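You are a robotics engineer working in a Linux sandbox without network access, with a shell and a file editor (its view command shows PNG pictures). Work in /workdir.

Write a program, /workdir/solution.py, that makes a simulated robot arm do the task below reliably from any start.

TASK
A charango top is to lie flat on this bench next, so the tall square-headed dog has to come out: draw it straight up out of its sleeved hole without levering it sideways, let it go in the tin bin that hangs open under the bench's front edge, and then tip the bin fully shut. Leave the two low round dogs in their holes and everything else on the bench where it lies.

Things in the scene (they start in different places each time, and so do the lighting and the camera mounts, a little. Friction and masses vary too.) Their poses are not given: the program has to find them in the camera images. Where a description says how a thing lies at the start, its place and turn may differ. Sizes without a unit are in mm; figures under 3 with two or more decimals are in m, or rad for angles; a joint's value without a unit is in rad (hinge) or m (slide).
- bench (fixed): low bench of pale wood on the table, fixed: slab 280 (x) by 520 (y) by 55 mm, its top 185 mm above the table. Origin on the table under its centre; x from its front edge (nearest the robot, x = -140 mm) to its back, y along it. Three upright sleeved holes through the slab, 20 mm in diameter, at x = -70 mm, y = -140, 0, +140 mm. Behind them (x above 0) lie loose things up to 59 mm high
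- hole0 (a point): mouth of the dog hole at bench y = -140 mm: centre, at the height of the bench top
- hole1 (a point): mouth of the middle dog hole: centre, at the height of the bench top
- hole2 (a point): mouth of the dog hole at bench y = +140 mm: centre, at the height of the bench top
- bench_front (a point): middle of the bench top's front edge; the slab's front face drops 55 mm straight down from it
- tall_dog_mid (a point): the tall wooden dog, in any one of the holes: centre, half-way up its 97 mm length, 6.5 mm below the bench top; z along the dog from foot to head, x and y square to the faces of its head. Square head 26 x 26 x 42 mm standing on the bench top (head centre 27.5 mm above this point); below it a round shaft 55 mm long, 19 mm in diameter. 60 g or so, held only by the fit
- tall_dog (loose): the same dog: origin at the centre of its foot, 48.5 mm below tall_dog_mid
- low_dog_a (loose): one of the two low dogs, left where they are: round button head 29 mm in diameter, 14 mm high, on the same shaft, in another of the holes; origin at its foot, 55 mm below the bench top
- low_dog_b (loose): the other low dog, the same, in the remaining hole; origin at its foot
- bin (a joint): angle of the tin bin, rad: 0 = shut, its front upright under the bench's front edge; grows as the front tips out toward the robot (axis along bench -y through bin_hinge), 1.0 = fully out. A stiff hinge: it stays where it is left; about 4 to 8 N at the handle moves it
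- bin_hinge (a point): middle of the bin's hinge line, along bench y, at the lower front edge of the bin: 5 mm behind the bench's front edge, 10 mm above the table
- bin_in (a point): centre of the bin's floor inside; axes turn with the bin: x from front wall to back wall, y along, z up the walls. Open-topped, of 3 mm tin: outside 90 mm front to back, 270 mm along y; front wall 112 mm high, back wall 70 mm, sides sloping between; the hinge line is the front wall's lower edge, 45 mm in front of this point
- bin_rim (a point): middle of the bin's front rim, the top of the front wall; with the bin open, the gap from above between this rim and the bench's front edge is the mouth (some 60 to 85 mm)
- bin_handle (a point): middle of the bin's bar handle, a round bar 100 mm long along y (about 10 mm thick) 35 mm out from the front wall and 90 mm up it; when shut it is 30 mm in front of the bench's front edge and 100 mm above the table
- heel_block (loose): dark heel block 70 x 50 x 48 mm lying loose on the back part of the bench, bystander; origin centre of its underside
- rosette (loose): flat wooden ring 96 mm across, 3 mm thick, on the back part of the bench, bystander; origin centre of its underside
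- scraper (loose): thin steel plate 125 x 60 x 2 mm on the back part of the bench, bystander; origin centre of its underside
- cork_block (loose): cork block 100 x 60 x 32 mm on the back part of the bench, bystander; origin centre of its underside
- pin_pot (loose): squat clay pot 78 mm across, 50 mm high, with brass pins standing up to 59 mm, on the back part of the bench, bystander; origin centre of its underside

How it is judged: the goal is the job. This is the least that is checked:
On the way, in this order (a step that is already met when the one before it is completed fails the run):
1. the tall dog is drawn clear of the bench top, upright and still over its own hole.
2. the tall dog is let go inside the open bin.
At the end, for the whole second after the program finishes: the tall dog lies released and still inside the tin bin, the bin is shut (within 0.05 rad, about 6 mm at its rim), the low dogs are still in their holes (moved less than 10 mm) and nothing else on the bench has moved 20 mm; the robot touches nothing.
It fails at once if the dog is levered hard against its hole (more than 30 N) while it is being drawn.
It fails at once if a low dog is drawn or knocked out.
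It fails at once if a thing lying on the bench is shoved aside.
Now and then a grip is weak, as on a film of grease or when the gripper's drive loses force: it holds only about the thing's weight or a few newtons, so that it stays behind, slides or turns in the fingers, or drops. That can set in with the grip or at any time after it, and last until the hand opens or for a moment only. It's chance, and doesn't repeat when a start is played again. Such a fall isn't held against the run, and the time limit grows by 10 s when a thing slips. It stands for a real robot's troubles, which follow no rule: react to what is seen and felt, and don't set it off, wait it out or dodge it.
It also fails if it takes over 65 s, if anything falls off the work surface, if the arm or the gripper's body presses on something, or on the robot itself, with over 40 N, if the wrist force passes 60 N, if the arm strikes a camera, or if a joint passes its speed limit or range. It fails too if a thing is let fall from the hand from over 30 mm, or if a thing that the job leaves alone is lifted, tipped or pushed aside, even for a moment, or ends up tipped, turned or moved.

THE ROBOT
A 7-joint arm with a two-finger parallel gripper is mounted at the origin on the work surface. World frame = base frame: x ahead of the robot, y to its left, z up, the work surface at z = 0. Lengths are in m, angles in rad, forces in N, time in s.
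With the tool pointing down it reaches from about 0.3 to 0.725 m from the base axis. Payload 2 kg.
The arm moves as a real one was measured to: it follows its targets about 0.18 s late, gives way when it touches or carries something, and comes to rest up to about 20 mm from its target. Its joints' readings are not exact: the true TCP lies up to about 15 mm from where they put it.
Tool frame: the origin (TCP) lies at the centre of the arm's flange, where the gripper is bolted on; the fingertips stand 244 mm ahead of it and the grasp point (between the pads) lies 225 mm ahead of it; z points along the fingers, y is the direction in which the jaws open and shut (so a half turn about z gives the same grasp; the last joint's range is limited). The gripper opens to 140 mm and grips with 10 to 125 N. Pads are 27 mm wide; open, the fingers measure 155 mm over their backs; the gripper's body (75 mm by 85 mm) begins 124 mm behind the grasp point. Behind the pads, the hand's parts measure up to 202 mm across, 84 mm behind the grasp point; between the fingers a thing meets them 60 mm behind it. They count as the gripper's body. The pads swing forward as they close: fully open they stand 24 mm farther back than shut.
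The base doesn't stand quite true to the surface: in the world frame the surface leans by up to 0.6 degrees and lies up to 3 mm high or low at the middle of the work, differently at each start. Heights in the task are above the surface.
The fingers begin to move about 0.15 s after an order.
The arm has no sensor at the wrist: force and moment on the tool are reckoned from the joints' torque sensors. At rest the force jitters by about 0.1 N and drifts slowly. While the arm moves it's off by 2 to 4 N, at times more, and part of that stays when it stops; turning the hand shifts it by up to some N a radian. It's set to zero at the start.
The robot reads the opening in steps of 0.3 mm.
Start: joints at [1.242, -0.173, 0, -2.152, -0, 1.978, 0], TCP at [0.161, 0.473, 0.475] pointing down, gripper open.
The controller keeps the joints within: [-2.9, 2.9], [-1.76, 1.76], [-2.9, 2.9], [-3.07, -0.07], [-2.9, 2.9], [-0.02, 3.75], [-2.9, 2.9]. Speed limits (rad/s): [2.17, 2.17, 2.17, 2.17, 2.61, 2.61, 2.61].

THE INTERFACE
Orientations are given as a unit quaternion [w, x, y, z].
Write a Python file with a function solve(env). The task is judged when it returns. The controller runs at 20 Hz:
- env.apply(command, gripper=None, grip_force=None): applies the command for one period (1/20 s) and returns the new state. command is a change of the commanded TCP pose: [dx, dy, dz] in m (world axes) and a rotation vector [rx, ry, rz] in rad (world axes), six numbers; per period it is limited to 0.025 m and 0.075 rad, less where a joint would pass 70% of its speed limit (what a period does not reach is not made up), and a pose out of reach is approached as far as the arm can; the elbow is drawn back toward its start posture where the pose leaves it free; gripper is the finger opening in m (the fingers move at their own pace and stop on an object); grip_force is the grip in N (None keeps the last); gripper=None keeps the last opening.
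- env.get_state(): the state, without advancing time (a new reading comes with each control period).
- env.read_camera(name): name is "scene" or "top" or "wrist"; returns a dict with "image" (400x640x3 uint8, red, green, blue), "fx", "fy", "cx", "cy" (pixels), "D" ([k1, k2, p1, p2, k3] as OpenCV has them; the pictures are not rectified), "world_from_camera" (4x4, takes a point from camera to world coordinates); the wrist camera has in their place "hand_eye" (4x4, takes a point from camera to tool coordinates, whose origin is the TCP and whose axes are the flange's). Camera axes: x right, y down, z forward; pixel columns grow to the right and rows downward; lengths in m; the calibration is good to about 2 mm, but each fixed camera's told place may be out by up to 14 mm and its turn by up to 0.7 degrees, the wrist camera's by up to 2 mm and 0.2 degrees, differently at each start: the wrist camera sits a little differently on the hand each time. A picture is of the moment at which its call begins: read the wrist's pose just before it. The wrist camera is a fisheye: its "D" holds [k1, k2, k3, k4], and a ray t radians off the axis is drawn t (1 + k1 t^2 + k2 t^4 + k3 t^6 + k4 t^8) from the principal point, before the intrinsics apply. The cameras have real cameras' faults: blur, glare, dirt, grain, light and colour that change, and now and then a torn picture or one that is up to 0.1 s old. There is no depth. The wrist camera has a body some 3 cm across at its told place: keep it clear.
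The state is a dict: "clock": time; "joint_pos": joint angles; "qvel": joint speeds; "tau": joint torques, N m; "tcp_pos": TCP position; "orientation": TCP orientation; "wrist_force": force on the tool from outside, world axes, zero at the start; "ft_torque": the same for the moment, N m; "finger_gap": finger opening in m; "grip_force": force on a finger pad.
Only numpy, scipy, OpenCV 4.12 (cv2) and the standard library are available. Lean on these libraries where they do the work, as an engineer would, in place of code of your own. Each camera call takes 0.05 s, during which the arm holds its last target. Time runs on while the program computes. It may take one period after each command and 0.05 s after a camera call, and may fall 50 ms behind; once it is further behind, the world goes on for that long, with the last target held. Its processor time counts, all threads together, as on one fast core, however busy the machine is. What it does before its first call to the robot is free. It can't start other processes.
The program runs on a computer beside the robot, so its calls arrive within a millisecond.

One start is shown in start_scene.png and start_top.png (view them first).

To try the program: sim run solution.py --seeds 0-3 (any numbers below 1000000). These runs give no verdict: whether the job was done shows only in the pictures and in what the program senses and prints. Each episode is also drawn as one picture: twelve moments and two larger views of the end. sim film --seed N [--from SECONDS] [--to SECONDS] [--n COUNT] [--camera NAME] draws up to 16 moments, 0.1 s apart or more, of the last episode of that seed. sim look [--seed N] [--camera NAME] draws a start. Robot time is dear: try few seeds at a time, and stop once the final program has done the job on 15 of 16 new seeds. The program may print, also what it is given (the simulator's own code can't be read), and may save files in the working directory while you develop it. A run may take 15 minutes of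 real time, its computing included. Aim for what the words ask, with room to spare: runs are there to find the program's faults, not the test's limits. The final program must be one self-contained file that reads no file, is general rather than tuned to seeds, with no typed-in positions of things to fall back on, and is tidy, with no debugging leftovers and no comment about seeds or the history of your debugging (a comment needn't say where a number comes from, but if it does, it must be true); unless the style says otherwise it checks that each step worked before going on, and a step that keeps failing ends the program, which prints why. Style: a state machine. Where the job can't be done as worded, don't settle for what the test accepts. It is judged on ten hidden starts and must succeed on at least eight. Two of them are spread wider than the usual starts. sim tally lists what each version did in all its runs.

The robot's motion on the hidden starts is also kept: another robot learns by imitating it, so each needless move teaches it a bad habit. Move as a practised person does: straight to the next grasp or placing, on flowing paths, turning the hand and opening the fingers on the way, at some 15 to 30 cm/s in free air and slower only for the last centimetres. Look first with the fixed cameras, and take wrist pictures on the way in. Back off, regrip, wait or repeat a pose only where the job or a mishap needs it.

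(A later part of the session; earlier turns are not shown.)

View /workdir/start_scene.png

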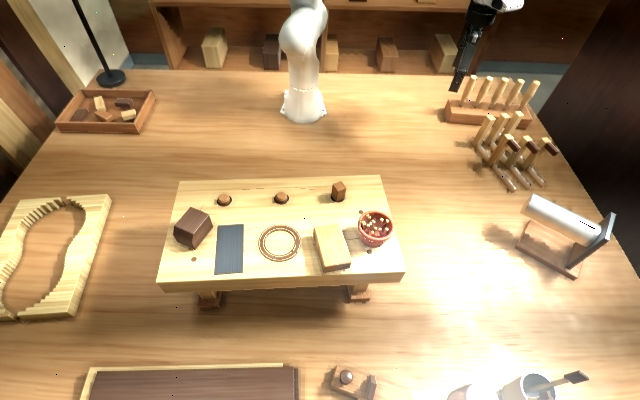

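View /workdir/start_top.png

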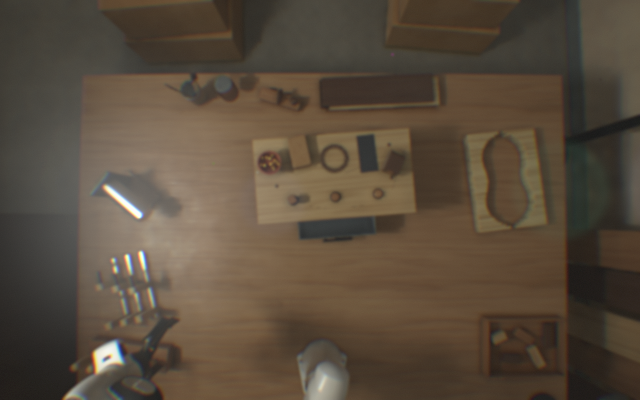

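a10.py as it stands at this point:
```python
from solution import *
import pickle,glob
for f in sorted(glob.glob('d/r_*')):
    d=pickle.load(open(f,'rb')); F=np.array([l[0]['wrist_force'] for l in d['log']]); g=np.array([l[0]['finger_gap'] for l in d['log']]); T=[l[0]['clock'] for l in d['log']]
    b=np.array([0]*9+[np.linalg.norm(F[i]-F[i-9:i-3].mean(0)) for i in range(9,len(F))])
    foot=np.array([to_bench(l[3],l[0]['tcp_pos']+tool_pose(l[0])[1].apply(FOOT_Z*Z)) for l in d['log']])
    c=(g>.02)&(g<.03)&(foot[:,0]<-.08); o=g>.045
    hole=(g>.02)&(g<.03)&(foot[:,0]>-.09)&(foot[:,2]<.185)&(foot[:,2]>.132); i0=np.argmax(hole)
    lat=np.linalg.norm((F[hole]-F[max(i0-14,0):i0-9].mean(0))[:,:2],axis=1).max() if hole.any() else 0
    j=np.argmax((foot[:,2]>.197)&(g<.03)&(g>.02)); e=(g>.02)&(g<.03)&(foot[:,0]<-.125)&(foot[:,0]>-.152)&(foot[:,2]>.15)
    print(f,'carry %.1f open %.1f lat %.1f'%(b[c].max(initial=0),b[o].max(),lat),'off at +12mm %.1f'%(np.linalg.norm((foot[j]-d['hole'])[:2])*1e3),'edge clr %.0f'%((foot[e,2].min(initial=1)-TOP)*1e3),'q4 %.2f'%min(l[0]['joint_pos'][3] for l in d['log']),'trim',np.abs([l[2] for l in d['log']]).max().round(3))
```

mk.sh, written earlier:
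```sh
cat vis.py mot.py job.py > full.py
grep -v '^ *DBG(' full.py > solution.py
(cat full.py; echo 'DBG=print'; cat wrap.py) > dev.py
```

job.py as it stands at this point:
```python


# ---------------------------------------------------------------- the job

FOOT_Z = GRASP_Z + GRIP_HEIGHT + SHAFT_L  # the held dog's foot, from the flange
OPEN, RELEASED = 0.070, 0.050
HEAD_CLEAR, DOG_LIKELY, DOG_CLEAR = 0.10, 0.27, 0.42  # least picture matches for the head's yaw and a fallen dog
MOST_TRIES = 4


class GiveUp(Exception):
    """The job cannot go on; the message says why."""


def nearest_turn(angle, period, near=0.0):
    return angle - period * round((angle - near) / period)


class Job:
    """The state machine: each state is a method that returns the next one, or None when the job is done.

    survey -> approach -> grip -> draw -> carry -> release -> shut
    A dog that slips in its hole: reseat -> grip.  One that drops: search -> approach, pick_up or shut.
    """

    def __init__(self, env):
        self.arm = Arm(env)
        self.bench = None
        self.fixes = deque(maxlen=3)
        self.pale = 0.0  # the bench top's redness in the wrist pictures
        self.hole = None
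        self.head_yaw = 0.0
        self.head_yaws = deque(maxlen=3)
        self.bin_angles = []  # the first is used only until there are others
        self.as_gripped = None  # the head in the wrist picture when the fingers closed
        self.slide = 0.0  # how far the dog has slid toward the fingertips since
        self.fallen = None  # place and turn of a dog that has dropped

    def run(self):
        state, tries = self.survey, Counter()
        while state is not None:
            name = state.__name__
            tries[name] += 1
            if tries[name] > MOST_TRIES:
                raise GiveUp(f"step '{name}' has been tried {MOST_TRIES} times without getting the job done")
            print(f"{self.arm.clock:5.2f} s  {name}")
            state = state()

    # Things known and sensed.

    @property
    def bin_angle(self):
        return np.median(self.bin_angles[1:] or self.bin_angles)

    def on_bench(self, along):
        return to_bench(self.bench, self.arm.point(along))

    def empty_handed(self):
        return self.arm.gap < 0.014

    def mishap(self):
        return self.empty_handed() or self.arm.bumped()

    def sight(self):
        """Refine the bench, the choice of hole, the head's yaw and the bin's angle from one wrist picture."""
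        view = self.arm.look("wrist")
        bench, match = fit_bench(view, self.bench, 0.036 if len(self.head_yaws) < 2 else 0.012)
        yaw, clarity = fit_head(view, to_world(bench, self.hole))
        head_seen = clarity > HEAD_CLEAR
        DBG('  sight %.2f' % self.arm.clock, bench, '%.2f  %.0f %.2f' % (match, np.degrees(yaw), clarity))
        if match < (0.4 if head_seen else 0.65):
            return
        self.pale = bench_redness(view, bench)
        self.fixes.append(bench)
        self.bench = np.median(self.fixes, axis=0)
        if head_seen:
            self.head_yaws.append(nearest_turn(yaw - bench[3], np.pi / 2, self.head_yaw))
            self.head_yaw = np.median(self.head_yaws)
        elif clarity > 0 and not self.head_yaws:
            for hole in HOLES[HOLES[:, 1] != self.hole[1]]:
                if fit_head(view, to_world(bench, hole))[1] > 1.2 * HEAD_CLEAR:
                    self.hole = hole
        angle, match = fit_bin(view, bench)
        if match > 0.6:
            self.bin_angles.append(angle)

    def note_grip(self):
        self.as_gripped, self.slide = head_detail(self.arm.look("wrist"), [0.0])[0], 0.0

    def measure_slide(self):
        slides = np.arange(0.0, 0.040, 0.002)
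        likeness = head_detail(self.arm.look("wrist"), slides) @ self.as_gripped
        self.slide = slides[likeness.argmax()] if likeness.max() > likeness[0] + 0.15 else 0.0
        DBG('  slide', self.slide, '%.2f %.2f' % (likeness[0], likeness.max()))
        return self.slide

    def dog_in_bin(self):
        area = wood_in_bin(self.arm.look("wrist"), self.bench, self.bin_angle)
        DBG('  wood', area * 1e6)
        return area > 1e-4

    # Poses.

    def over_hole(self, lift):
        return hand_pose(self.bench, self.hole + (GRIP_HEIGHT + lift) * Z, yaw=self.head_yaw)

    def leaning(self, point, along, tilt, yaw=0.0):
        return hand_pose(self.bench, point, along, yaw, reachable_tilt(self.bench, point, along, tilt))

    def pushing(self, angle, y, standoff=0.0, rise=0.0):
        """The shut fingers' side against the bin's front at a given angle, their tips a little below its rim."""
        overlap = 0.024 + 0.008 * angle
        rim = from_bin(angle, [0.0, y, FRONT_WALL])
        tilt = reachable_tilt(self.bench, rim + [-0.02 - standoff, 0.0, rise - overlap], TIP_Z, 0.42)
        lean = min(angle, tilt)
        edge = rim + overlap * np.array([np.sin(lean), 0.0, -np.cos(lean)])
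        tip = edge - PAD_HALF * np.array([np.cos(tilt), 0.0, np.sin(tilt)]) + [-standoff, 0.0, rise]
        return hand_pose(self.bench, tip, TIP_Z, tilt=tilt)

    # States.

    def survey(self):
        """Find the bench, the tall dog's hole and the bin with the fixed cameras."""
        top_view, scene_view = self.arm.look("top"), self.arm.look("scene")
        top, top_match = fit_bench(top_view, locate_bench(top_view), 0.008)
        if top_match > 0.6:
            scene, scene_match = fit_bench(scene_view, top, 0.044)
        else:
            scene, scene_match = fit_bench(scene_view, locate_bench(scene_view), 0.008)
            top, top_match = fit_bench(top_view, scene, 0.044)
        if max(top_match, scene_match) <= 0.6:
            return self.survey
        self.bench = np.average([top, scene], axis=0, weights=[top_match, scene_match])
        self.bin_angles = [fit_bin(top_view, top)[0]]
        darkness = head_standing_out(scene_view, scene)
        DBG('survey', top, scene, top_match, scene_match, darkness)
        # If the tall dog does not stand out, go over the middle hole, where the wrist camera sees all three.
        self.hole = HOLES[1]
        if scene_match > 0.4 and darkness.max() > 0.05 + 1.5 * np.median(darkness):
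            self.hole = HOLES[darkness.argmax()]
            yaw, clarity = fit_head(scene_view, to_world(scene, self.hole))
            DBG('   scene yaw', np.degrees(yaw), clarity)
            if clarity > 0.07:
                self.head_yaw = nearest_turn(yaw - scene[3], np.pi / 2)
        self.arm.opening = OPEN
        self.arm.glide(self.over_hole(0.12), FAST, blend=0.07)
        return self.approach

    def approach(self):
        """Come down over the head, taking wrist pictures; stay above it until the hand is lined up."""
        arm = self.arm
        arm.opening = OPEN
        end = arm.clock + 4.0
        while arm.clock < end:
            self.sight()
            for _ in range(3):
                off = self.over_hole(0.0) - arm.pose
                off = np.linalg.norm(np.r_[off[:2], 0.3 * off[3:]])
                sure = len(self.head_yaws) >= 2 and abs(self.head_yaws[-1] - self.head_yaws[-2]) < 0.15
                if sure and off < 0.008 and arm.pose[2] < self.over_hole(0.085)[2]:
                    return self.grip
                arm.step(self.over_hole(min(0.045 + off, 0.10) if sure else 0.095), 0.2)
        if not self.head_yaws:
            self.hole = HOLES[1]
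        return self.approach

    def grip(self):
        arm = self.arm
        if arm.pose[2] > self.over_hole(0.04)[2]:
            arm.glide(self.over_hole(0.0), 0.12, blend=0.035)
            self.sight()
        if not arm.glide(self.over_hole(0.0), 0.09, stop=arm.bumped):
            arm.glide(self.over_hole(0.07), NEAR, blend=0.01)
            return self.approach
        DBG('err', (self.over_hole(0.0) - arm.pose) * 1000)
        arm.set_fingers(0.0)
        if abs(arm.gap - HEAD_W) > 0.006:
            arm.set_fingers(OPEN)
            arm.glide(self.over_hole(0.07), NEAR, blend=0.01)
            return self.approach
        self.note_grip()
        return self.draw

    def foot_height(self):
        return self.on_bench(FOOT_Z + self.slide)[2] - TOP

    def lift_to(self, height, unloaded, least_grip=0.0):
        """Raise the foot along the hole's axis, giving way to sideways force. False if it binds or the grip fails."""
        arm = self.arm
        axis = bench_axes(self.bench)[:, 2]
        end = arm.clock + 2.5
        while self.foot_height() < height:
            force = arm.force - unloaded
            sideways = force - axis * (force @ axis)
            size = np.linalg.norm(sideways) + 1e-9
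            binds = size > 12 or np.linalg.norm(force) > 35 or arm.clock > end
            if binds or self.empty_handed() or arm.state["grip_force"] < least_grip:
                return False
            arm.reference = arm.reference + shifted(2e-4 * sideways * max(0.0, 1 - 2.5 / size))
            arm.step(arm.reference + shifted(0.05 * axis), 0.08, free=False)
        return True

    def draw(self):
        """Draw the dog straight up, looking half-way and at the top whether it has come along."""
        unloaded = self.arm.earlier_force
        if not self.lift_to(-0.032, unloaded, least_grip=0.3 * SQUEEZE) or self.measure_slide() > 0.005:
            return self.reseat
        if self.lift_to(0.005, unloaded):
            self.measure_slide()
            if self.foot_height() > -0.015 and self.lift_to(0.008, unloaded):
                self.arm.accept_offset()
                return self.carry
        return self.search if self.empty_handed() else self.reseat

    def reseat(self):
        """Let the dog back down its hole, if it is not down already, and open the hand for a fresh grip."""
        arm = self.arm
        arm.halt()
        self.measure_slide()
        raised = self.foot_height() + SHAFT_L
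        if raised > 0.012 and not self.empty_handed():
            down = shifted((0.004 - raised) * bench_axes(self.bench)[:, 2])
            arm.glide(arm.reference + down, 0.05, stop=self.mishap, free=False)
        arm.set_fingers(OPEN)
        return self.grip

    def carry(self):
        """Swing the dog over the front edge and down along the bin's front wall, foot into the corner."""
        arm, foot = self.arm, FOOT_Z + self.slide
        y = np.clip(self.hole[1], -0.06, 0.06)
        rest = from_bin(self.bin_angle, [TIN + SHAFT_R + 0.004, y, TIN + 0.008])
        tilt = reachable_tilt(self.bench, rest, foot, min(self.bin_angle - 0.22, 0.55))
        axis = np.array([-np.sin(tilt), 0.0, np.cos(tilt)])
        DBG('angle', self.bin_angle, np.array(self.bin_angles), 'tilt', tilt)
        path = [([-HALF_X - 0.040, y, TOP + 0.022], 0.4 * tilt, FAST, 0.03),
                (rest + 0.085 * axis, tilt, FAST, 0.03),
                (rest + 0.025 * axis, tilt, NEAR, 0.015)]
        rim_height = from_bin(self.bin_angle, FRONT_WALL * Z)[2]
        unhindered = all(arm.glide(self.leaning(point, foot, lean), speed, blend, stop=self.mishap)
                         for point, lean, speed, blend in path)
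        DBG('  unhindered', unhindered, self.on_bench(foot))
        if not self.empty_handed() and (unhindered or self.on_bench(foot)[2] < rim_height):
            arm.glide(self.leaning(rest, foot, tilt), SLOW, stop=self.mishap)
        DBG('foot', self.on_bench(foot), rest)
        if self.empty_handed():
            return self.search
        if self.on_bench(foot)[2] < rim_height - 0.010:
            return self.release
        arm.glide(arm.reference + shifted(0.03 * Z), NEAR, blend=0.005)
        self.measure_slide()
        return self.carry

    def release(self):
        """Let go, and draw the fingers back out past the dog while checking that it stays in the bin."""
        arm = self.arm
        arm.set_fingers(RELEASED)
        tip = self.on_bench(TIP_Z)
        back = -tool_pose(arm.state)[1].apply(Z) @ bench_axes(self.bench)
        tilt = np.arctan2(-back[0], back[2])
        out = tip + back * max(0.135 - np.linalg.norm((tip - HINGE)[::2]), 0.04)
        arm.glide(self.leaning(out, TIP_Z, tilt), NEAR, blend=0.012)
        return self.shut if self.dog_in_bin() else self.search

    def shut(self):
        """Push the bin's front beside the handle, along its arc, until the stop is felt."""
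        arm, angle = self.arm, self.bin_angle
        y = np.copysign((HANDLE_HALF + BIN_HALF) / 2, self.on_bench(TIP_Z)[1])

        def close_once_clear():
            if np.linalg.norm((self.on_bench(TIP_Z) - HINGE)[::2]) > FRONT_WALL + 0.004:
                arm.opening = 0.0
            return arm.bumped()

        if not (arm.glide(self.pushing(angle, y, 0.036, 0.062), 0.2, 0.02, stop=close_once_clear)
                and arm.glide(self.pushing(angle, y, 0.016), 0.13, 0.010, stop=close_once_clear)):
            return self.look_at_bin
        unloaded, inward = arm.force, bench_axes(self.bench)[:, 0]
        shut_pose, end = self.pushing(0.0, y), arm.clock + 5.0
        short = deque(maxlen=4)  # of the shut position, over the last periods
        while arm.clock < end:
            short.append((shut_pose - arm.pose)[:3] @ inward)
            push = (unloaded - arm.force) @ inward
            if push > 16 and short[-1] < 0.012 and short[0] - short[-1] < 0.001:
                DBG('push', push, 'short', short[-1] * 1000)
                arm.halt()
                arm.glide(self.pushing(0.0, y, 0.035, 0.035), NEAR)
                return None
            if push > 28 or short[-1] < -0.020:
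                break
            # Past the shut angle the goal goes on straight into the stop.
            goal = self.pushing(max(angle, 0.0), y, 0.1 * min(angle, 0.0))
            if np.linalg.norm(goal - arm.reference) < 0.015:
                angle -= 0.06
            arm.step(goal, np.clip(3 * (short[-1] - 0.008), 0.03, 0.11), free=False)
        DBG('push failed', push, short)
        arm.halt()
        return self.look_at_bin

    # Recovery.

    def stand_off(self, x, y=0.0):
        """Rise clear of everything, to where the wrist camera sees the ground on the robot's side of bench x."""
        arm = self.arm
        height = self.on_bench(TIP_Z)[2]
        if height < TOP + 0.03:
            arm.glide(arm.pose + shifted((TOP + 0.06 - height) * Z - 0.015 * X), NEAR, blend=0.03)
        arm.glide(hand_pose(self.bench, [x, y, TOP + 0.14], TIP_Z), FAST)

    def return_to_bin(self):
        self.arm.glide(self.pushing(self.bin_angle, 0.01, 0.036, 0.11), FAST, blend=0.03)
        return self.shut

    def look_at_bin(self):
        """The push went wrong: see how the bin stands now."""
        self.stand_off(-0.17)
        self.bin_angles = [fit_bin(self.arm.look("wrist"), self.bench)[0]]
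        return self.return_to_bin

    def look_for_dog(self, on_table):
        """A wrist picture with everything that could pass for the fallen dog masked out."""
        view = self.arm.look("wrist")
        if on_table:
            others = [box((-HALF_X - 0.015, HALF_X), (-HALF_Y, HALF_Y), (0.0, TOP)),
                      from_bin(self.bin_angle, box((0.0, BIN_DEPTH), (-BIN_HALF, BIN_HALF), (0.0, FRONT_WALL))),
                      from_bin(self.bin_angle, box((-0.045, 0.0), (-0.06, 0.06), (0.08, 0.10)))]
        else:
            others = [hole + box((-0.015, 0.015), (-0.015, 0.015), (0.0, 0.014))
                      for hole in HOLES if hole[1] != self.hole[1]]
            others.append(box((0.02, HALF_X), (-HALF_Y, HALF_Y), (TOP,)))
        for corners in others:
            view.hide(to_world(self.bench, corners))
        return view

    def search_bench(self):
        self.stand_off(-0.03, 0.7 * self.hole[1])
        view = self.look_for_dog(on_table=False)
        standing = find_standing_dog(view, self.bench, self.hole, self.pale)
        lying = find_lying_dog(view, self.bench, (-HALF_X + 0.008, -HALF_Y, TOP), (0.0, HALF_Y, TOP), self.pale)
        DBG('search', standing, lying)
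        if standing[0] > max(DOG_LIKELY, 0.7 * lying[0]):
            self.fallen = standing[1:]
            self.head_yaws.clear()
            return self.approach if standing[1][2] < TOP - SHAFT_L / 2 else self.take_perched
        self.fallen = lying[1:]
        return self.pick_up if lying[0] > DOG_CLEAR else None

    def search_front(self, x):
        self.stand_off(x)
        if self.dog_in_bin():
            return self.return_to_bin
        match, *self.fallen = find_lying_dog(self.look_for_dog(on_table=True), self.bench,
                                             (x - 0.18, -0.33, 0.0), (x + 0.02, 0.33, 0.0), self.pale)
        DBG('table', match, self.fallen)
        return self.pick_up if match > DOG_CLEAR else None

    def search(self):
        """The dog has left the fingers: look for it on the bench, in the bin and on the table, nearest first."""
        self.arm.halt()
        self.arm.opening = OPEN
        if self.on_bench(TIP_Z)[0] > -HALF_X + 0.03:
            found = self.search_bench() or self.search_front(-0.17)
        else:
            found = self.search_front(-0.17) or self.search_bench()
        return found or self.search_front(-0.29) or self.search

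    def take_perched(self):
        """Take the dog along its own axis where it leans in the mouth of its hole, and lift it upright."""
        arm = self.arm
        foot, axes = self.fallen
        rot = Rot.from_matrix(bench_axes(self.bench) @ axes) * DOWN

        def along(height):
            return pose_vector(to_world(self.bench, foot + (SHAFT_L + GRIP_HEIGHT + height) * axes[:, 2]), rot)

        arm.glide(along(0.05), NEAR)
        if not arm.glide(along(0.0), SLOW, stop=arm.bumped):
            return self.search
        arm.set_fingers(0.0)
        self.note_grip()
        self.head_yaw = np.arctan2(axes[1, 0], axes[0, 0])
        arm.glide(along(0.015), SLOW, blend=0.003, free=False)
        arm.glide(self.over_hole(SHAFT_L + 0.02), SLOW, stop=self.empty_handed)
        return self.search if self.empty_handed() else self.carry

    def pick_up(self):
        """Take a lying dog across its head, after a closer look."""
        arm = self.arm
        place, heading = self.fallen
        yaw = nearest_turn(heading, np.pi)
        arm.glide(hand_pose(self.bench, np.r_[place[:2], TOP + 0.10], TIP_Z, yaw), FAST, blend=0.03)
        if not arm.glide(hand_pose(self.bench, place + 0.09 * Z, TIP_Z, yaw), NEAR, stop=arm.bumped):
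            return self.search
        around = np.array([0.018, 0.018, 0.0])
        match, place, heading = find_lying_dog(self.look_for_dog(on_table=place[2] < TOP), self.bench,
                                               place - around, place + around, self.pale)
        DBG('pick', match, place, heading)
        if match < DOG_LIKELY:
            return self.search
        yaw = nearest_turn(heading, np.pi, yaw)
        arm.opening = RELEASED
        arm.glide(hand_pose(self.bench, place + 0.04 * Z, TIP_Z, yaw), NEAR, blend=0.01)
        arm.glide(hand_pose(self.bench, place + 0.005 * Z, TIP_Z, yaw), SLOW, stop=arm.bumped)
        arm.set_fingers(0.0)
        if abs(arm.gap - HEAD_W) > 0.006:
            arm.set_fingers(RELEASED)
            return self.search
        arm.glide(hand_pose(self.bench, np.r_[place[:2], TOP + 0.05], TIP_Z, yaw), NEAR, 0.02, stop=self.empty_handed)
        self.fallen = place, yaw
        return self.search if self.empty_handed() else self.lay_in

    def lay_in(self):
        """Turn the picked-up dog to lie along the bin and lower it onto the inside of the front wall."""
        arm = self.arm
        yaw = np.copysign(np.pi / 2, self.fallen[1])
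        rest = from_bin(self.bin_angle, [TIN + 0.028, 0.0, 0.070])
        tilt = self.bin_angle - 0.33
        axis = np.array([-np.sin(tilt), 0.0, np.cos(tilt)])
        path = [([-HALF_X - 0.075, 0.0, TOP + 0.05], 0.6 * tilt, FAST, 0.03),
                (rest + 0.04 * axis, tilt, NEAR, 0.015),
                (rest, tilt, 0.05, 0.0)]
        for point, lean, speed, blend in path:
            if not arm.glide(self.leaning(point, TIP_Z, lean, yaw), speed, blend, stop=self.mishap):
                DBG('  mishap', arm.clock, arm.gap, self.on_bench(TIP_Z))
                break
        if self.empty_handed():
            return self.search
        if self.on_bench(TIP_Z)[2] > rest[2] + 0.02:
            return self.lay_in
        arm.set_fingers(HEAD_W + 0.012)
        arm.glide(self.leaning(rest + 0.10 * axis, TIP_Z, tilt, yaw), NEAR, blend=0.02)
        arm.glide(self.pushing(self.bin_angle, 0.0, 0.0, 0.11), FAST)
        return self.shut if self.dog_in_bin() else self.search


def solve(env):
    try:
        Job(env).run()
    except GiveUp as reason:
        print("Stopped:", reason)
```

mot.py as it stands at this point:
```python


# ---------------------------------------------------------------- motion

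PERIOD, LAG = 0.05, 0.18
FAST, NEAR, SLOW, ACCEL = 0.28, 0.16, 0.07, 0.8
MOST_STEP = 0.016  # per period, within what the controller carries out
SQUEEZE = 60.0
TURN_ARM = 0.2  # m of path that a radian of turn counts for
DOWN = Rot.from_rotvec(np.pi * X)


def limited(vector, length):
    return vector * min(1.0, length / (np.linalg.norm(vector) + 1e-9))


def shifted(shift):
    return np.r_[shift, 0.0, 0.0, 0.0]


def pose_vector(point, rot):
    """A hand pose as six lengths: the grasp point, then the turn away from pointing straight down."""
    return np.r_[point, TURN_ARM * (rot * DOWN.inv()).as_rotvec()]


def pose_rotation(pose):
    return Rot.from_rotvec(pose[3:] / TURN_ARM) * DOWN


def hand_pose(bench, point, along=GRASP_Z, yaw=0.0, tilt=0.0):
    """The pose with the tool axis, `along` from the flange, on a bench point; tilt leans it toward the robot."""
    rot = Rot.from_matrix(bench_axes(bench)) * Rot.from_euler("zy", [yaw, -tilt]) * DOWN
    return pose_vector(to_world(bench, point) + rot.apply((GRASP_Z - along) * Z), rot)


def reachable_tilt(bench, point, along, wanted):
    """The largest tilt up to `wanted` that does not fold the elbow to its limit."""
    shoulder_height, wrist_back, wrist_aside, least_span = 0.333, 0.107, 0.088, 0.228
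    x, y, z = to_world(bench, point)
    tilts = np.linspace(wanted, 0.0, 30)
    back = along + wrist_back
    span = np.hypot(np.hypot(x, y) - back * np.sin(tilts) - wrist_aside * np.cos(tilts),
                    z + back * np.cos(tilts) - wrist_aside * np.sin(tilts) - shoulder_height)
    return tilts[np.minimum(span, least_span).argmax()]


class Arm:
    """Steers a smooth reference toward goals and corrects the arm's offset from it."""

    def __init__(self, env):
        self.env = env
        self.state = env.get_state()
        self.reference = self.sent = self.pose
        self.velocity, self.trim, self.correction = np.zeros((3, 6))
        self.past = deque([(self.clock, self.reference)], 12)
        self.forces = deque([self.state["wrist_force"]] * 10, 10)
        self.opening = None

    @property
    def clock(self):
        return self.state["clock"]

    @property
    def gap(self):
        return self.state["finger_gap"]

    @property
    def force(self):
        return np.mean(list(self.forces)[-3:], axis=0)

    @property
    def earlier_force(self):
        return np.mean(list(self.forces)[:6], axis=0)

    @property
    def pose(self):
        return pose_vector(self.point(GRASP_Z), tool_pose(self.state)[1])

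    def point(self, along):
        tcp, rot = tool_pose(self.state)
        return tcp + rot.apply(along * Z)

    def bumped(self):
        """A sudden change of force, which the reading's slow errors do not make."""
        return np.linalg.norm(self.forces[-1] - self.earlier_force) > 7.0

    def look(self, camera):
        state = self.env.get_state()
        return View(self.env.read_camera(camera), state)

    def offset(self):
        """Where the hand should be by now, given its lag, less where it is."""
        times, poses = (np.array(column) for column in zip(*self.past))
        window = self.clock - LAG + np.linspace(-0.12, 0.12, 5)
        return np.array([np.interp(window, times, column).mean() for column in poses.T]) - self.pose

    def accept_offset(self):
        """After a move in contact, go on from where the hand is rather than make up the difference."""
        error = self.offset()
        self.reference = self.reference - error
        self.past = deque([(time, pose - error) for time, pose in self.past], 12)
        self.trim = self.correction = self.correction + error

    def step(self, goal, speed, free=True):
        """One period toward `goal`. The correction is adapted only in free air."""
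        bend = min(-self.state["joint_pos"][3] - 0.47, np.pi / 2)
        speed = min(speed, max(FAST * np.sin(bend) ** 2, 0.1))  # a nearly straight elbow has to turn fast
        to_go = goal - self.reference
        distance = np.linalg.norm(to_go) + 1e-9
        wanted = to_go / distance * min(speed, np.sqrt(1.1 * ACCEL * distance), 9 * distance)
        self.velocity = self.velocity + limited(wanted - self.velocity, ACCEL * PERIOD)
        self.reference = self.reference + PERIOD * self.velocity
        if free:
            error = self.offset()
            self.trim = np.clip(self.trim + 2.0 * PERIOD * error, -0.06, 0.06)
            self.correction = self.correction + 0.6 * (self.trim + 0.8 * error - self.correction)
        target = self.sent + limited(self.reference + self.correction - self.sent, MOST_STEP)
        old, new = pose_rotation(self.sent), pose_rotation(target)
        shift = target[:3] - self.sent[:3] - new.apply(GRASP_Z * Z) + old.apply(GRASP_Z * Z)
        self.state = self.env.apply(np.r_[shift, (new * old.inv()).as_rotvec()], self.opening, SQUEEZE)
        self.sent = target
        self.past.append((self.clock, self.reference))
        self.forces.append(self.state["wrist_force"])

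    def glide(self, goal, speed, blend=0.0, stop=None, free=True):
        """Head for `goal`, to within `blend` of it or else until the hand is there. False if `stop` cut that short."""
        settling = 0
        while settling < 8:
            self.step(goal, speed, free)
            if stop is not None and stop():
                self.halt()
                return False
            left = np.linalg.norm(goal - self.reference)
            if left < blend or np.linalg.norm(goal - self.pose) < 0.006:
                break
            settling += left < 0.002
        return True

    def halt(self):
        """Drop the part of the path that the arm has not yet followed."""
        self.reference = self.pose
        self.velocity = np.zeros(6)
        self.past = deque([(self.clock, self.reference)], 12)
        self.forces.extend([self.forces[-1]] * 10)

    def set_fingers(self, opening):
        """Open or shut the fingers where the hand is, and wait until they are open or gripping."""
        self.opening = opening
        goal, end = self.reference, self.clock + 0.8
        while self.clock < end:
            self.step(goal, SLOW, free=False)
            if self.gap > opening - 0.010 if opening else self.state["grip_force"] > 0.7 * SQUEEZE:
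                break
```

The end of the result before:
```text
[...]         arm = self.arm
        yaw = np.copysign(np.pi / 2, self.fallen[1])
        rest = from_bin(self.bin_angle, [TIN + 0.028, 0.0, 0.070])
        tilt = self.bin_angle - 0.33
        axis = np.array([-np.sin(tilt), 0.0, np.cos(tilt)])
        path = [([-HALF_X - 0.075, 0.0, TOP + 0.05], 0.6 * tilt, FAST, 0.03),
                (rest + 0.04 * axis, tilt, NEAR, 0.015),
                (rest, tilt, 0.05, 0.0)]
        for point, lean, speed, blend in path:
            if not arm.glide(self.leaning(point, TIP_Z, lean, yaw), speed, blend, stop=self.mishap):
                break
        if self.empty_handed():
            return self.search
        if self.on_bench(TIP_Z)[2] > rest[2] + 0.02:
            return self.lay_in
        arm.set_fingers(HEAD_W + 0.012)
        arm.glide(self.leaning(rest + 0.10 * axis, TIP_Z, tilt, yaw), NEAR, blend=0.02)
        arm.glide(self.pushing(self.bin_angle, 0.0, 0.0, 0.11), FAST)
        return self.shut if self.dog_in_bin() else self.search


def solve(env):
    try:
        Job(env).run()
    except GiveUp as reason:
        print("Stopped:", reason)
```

```bash
cd /workdir; python3 - <<'E'
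s=open('job.py').read()
s=s.replace("2e-4 * sideways * max(0.0, 1 - 2.5 / size)","2.5e-4 * sideways * max(0.0, 1 - 0.6 / size)")
s=s.replace("self.arm.accept_offset()","self.arm.accept_height()")
s=s.replace("min(self.bin_angle - 0.22, 0.55))","np.clip(self.bin_angle - 0.22, 0.38, 0.55))")
s=s.replace("""            arm.glide(arm.pose + shifted((TOP + 0.06 - height) * Z - 0.015 * X), NEAR, blend=0.03)""","""            arm.glide(arm.pose + shifted((TOP + 0.06 - height) * (arm.backward - 0.1 * X)), NEAR, blend=0.03)""")
s=s.replace("-tool_pose(arm.state)[1].apply(Z) @ bench_axes","arm.backward @ bench_axes")
s=s.replace("""        area = wood_in_bin(self.arm.look("wrist"), self.bench, self.bin_angle)
        DBG('  wood', area * 1e6)
        return area > 1e-4""","""        return wood_in_bin(self.arm.look("wrist"), self.bench, self.bin_angle) > 1e-4""")
f='''    def foot_height(self):
        return self.on_bench(FOOT_Z + self.slide)[2] - TOP

'''
s=s.replace(f,'').replace("    def empty_handed",f+"    def empty_handed")
s=s.replace('''    def grip(self):
''','''    def grip(self):
        """Lower the pads beside the head and close them; the gap tells whether they have it squarely."""
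''')
s=s.replace("search -> approach, pick_up or shut.","search -> approach (back in its hole),\n    take_perched -> carry, pick_up -> lay_in -> shut, or return_to_bin -> shut (it fell into the bin).").replace("  One that drops:"," One that drops:")
open('job.py','w').write(s)
s=open('mot.py').read()
s=s.replace('''    def accept_offset(self):
        """After a move in contact, go on from where the hand is rather than make up the difference."""
        error = self.offset()
''','''    def accept_height(self):
        """After a lift in contact, go on from the hand's height rather than make up the difference."""
        error = shifted(self.offset()[2] * Z)
''')
s=s.replace("    def point(self","""    @property
    def backward(self):
        return -tool_pose(self.state)[1].apply(Z)

    def point(self""")
s=s.replace('''            if self.gap > opening - 0.010 if opening else self.state["grip_force"] > 0.7 * SQUEEZE:
''','''            done = self.gap > opening - 0.010 if opening > 0 else self.state["grip_force"] > 0.7 * SQUEEZE
            if done:
''')
open('mot.py','w').write(s)
E
sh mk.sh; mkdir -p old; mv d/r_* old/; (cat dev.py inj.py; echo "MODES={'59966':(lambda f:f[2]>.183,.4,.03),'38632':(lambda f:f[2]>.19,.4,.03),'59730':(lambda f:f[2]>.178,.4,.03),'73048':(lambda f:f[2]>.196,.4,.03)}") > devi.py; sim run devi.py --seeds 8-11 | grep -v -e sight -e survey -e 'scene yaw' -e drawn -e printed| cut -c1-170; python3 a10.py
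```

```text
seed 8: ran (33.07 s, 2.27 s of it while the program computed)
  peaks (forces smoothed over 0.04 s; joint_speed as a share of its limit): {'wrist_N': 21.76, 'joint_speed': 0.64}
     2.60 s  approach
     3.50 s  grip
    err [-0.5532 -1.338  -3.1216 -0.6586 -0.844  -1.172 ]
     4.70 s  draw
      slide 0.0 0.90 0.90
    INJECT 5.8 [-0.0706 -0.1355  0.1837]
      slide 0.0 0.76 0.76
     6.00 s  carry
    angle 0.8500000000000001 [0.95 0.83 0.84 0.85 0.88 0.96] tilt 0.55
      unhindered False [-0.0866 -0.126   0.2234]
    foot [-0.0866 -0.126   0.2234] [-0.1324 -0.06    0.0297]
     6.45 s  search
    search (np.float32(0.19121428), array([-0.066, -0.144,  0.181]), array([[ 0.8916, -0.3047,  0.3351],
           [ 0.415 ,  0.8459, -0.3351],
           [-0.1813,  0.4378,  0.8806]])) (np.float32(0.5921181), array([-0.081 , -0.2435,  0.185 ]), np.float64(3.9793506945470716))
     7.45 s  pick_up
    pick 0.15325096 [-0.078  -0.2435  0.185 ] 3.9793506945470716
    10.05 s  search
    search (np.float32(0.2142462), array([-0.07 , -0.144,  0.181]), array([[ 0.9401, -0.0635,  0.3351],
           [ 0.1819,  0.9245, -0.3351],
           [-0.2885,  0.3759,  0.8806]])) (np.float32(0.5559291), array([-0.0465, -0.197 ,  0.185 ]), np.float64(0.837758040957278))
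    11.55 s  pick_up
    pick 0.4544067 [-0.045 -0.2    0.185] 0.7330382858376184
    15.62 s  search
    search (np.float32(0.22288418), array([-0.07 , -0.144,  0.181]), array([[ 0.9401, -0.0635,  0.3351],
           [ 0.1819,  0.9245, -0.3351],
           [-0.2885,  0.3759,  0.8806]])) (np.float32(0.4943956), array([-0.084 , -0.2345,  0.185 ]), np.float64(3.822271061867582))
    17.22 s  pick_up
    pick 0.36217636 [-0.0855 -0.245   0.185 ] 3.717551306747922
    21.57 s  lay_in
    27.52 s  shut
    push 16.658162336185395 short -2.7631701514674543
    log 59966
seed 9: ran (26.02 s, 1.42 s of it while the program computed)
  peaks (forces smoothed over 0.04 s; joint_speed as a share of its limit): {'wrist_N': 20.21, 'joint_speed': 0.58}
     2.56 s  approach
     4.06 s  grip
    err [ 2.197   0.5247 -3.3305 -1.4904 -0.1401  1.7622]
     5.26 s  draw
      slide 0.0 0.85 0.85
      slide 0.0 0.78 0.78
     6.46 s  carry
    angle 0.9250000000000002 [0.96 0.91 0.94] tilt 0.5310344827586208
    INJECT 6.4583 [-0.0668  0.0025  0.194 ]
      unhindered False [-0.115  -0.0026  0.222 ]
    foot [-0.115  -0.0026  0.222 ] [-0.1339  0.      0.0298]
     7.16 s  search
    table 0.20557931 [array([-0.2795,  0.045 ,  0.    ]), np.float64(1.4660765716752369)]
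    search (np.float32(0.5714212), array([-0.0715,  0.    ,  0.13  ]), array([[ 0.7934, -0.6088,  0.    ],
           [ 0.6088,  0.7934,  0.    ],
           [ 0.    ,  0.    ,  1.    ]])) (np.float32(0.35816222), array([-0.0165, -0.1775,  0.185 ]), np.float64(1.5184364492350668))
    10.06 s  approach
    12.47 s  grip
    err [ 1.5121 -1.0596 -2.8166 -0.5984 -0.2288  0.3345]
    13.72 s  draw
    14.02 s  reseat
      slide 0.0 0.97 0.97
    14.37 s  grip
    err [ 2.7568 -1.5342  0.0684 -0.7293 -0.4568 -0.1007]
    14.77 s  draw
    15.07 s  reseat
      slide 0.0 0.98 0.98
    15.42 s  grip
    err [ 3.3315 -0.9588  0.2535 -0.4526 -0.1194 -0.0939]
    15.82 s  draw
      slide 0.0 0.87 0.87
      slide 0.0 0.66 0.66
    17.12 s  carry
    angle 0.9250000000000002 [0.96 0.91 0.94] tilt 0.5310344827586208
      unhindered True [-0.1684  0.0031  0.0976]
    foot [-0.1369  0.0038  0.0331] [-0.1339  0.      0.0298]
    19.77 s  release
    20.42 s  shut
    push 16.76684050783744 short -2.98514226749978
    log 38632
seed 10: ran (21.42 s, 0.87 s of it while the program computed)
  peaks (forces smoothed over 0.04 s; joint_speed as a share of its limit): {'wrist_N': 19.45, 'joint_speed': 0.63}
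     3.05 s  approach
     4.55 s  grip
    err [ 2.3355 -1.3961 -2.7591 -1.2293 -0.6534  0.6024]
     5.70 s  draw
      slide 0.0 0.79 0.79
    INJECT 6.7 [-0.0704 -0.1386  0.1799]
      slide 0.0 0.69 0.69
     6.95 s  carry
    angle 0.7400000000000002 [0.7  0.74 0.72 0.76 0.77 0.73 0.74 0.73 0.73 0.74] tilt 0.5200000000000002
      unhindered False [-0.0852 -0.1287  0.2222]
    foot [-0.0852 -0.1287  0.2222] [-0.1302 -0.06    0.0292]
     7.40 s  search
    search (np.float32(0.5931682), array([-0.0685, -0.1415,  0.13  ]), array([[ 0.866, -0.5  ,  0.   ],
           [ 0.5  ,  0.866,  0.   ],
           [ 0.   ,  0.   ,  1.   ]])) (np.float32(0.5028705), array([-0.072 , -0.1415,  0.185 ]), np.float64(2.3038346126325147))
     8.45 s  approach
    10.87 s  grip
    err [ 3.4663  0.0137 -3.3405 -0.5544 -0.1291  1.7149]
    12.07 s  draw
      slide 0.0 0.86 0.86
      slide 0.0 0.66 0.66
    13.27 s  carry
    angle 0.7400000000000002 [0.7  0.74 0.72 0.76 0.77 0.73 0.74 0.73 0.73 0.74 0.8  0.78 0.77 0.73 0.73 0.74] tilt 0.5200000000000002
      unhindered True [-0.1667 -0.0552  0.096 ]
    foot [-0.1335 -0.0572  0.0334] [-0.1302 -0.06    0.0292]
    15.92 s  release
    16.57 s  shut
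    push 16.25439795631068 short -1.9958505701379472
    log 59730
seed 11: ran (28.42 s, 1.62 s of it while the program computed)
  peaks (forces smoothed over 0.04 s; joint_speed as a share of its limit): {'wrist_N': 18.88, 'joint_speed': 0.61}
     2.55 s  approach
     3.85 s  grip
    err [-2.0609 -1.495  -1.1603  0.4864 -0.9919  4.9097]
     5.10 s  draw
     5.40 s  reseat
      slide 0.0 0.95 0.95
     5.75 s  grip
    err [ 2.3656 -3.4909 -0.1452 -2.5939 -2.3582 -0.0843]
     6.45 s  draw
     6.75 s  reseat
      slide 0.0 0.94 0.94
     7.10 s  grip
    err [-1.2908 -1.3594 -0.0314 -1.2215 -0.6456 -1.6869]
     7.50 s  draw
      slide 0.0 0.87 0.87
      slide 0.0 0.82 0.82
     8.80 s  carry
    angle 0.8850000000000001 [0.86 0.87 0.87 0.9  0.94] tilt 0.55
    INJECT 8.8 [-0.0681  0.1446  0.1991]
      unhindered False [-0.1124  0.1023  0.2197]
    foot [-0.1124  0.1023  0.2197] [-0.1331  0.06    0.0297]
     9.50 s  search
    table 0.39031774 [array([-0.2195, -0.2415,  0.    ]), np.float64(4.76474885794452)]
    search (np.float32(0.15318045), array([-0.074,  0.136,  0.181]), array([[ 0.9784, -0.0361, -0.2037],
           [-0.0361,  0.9399, -0.3395],
           [ 0.2037,  0.3395,  0.9183]])) (np.float32(0.68040985), array([-0.1275,  0.0505,  0.185 ]), np.float64(4.031710572106901))
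    12.63 s  pick_up
    pick 0.5055194 [-0.132  0.055  0.185] 3.979350694547071
    17.48 s  lay_in
    22.98 s  shut
    push 17.239744873551178 short 0.9855726124346569
    log 73048
4 run
d/r_38632.pkl carry 4.7 open 6.5 lat 2.7 off at +12mm 4.9 edge clr 34 q4 -2.98 trim 0.015
d/r_59730.pkl carry 4.1 open 4.4 lat 2.3 off at +12mm 1.8 edge clr 32 q4 -2.94 trim 0.023
d/r_59966.pkl carry 4.6 open 4.0 lat 5.1 off at +12mm 7.1 edge clr -13 q4 -2.97 trim 0.043
d/r_73048.pkl carry 4.0 open 6.3 lat 3.0 off at +12mm 5.0 edge clr -27 q4 -2.96 trim 0.021
```

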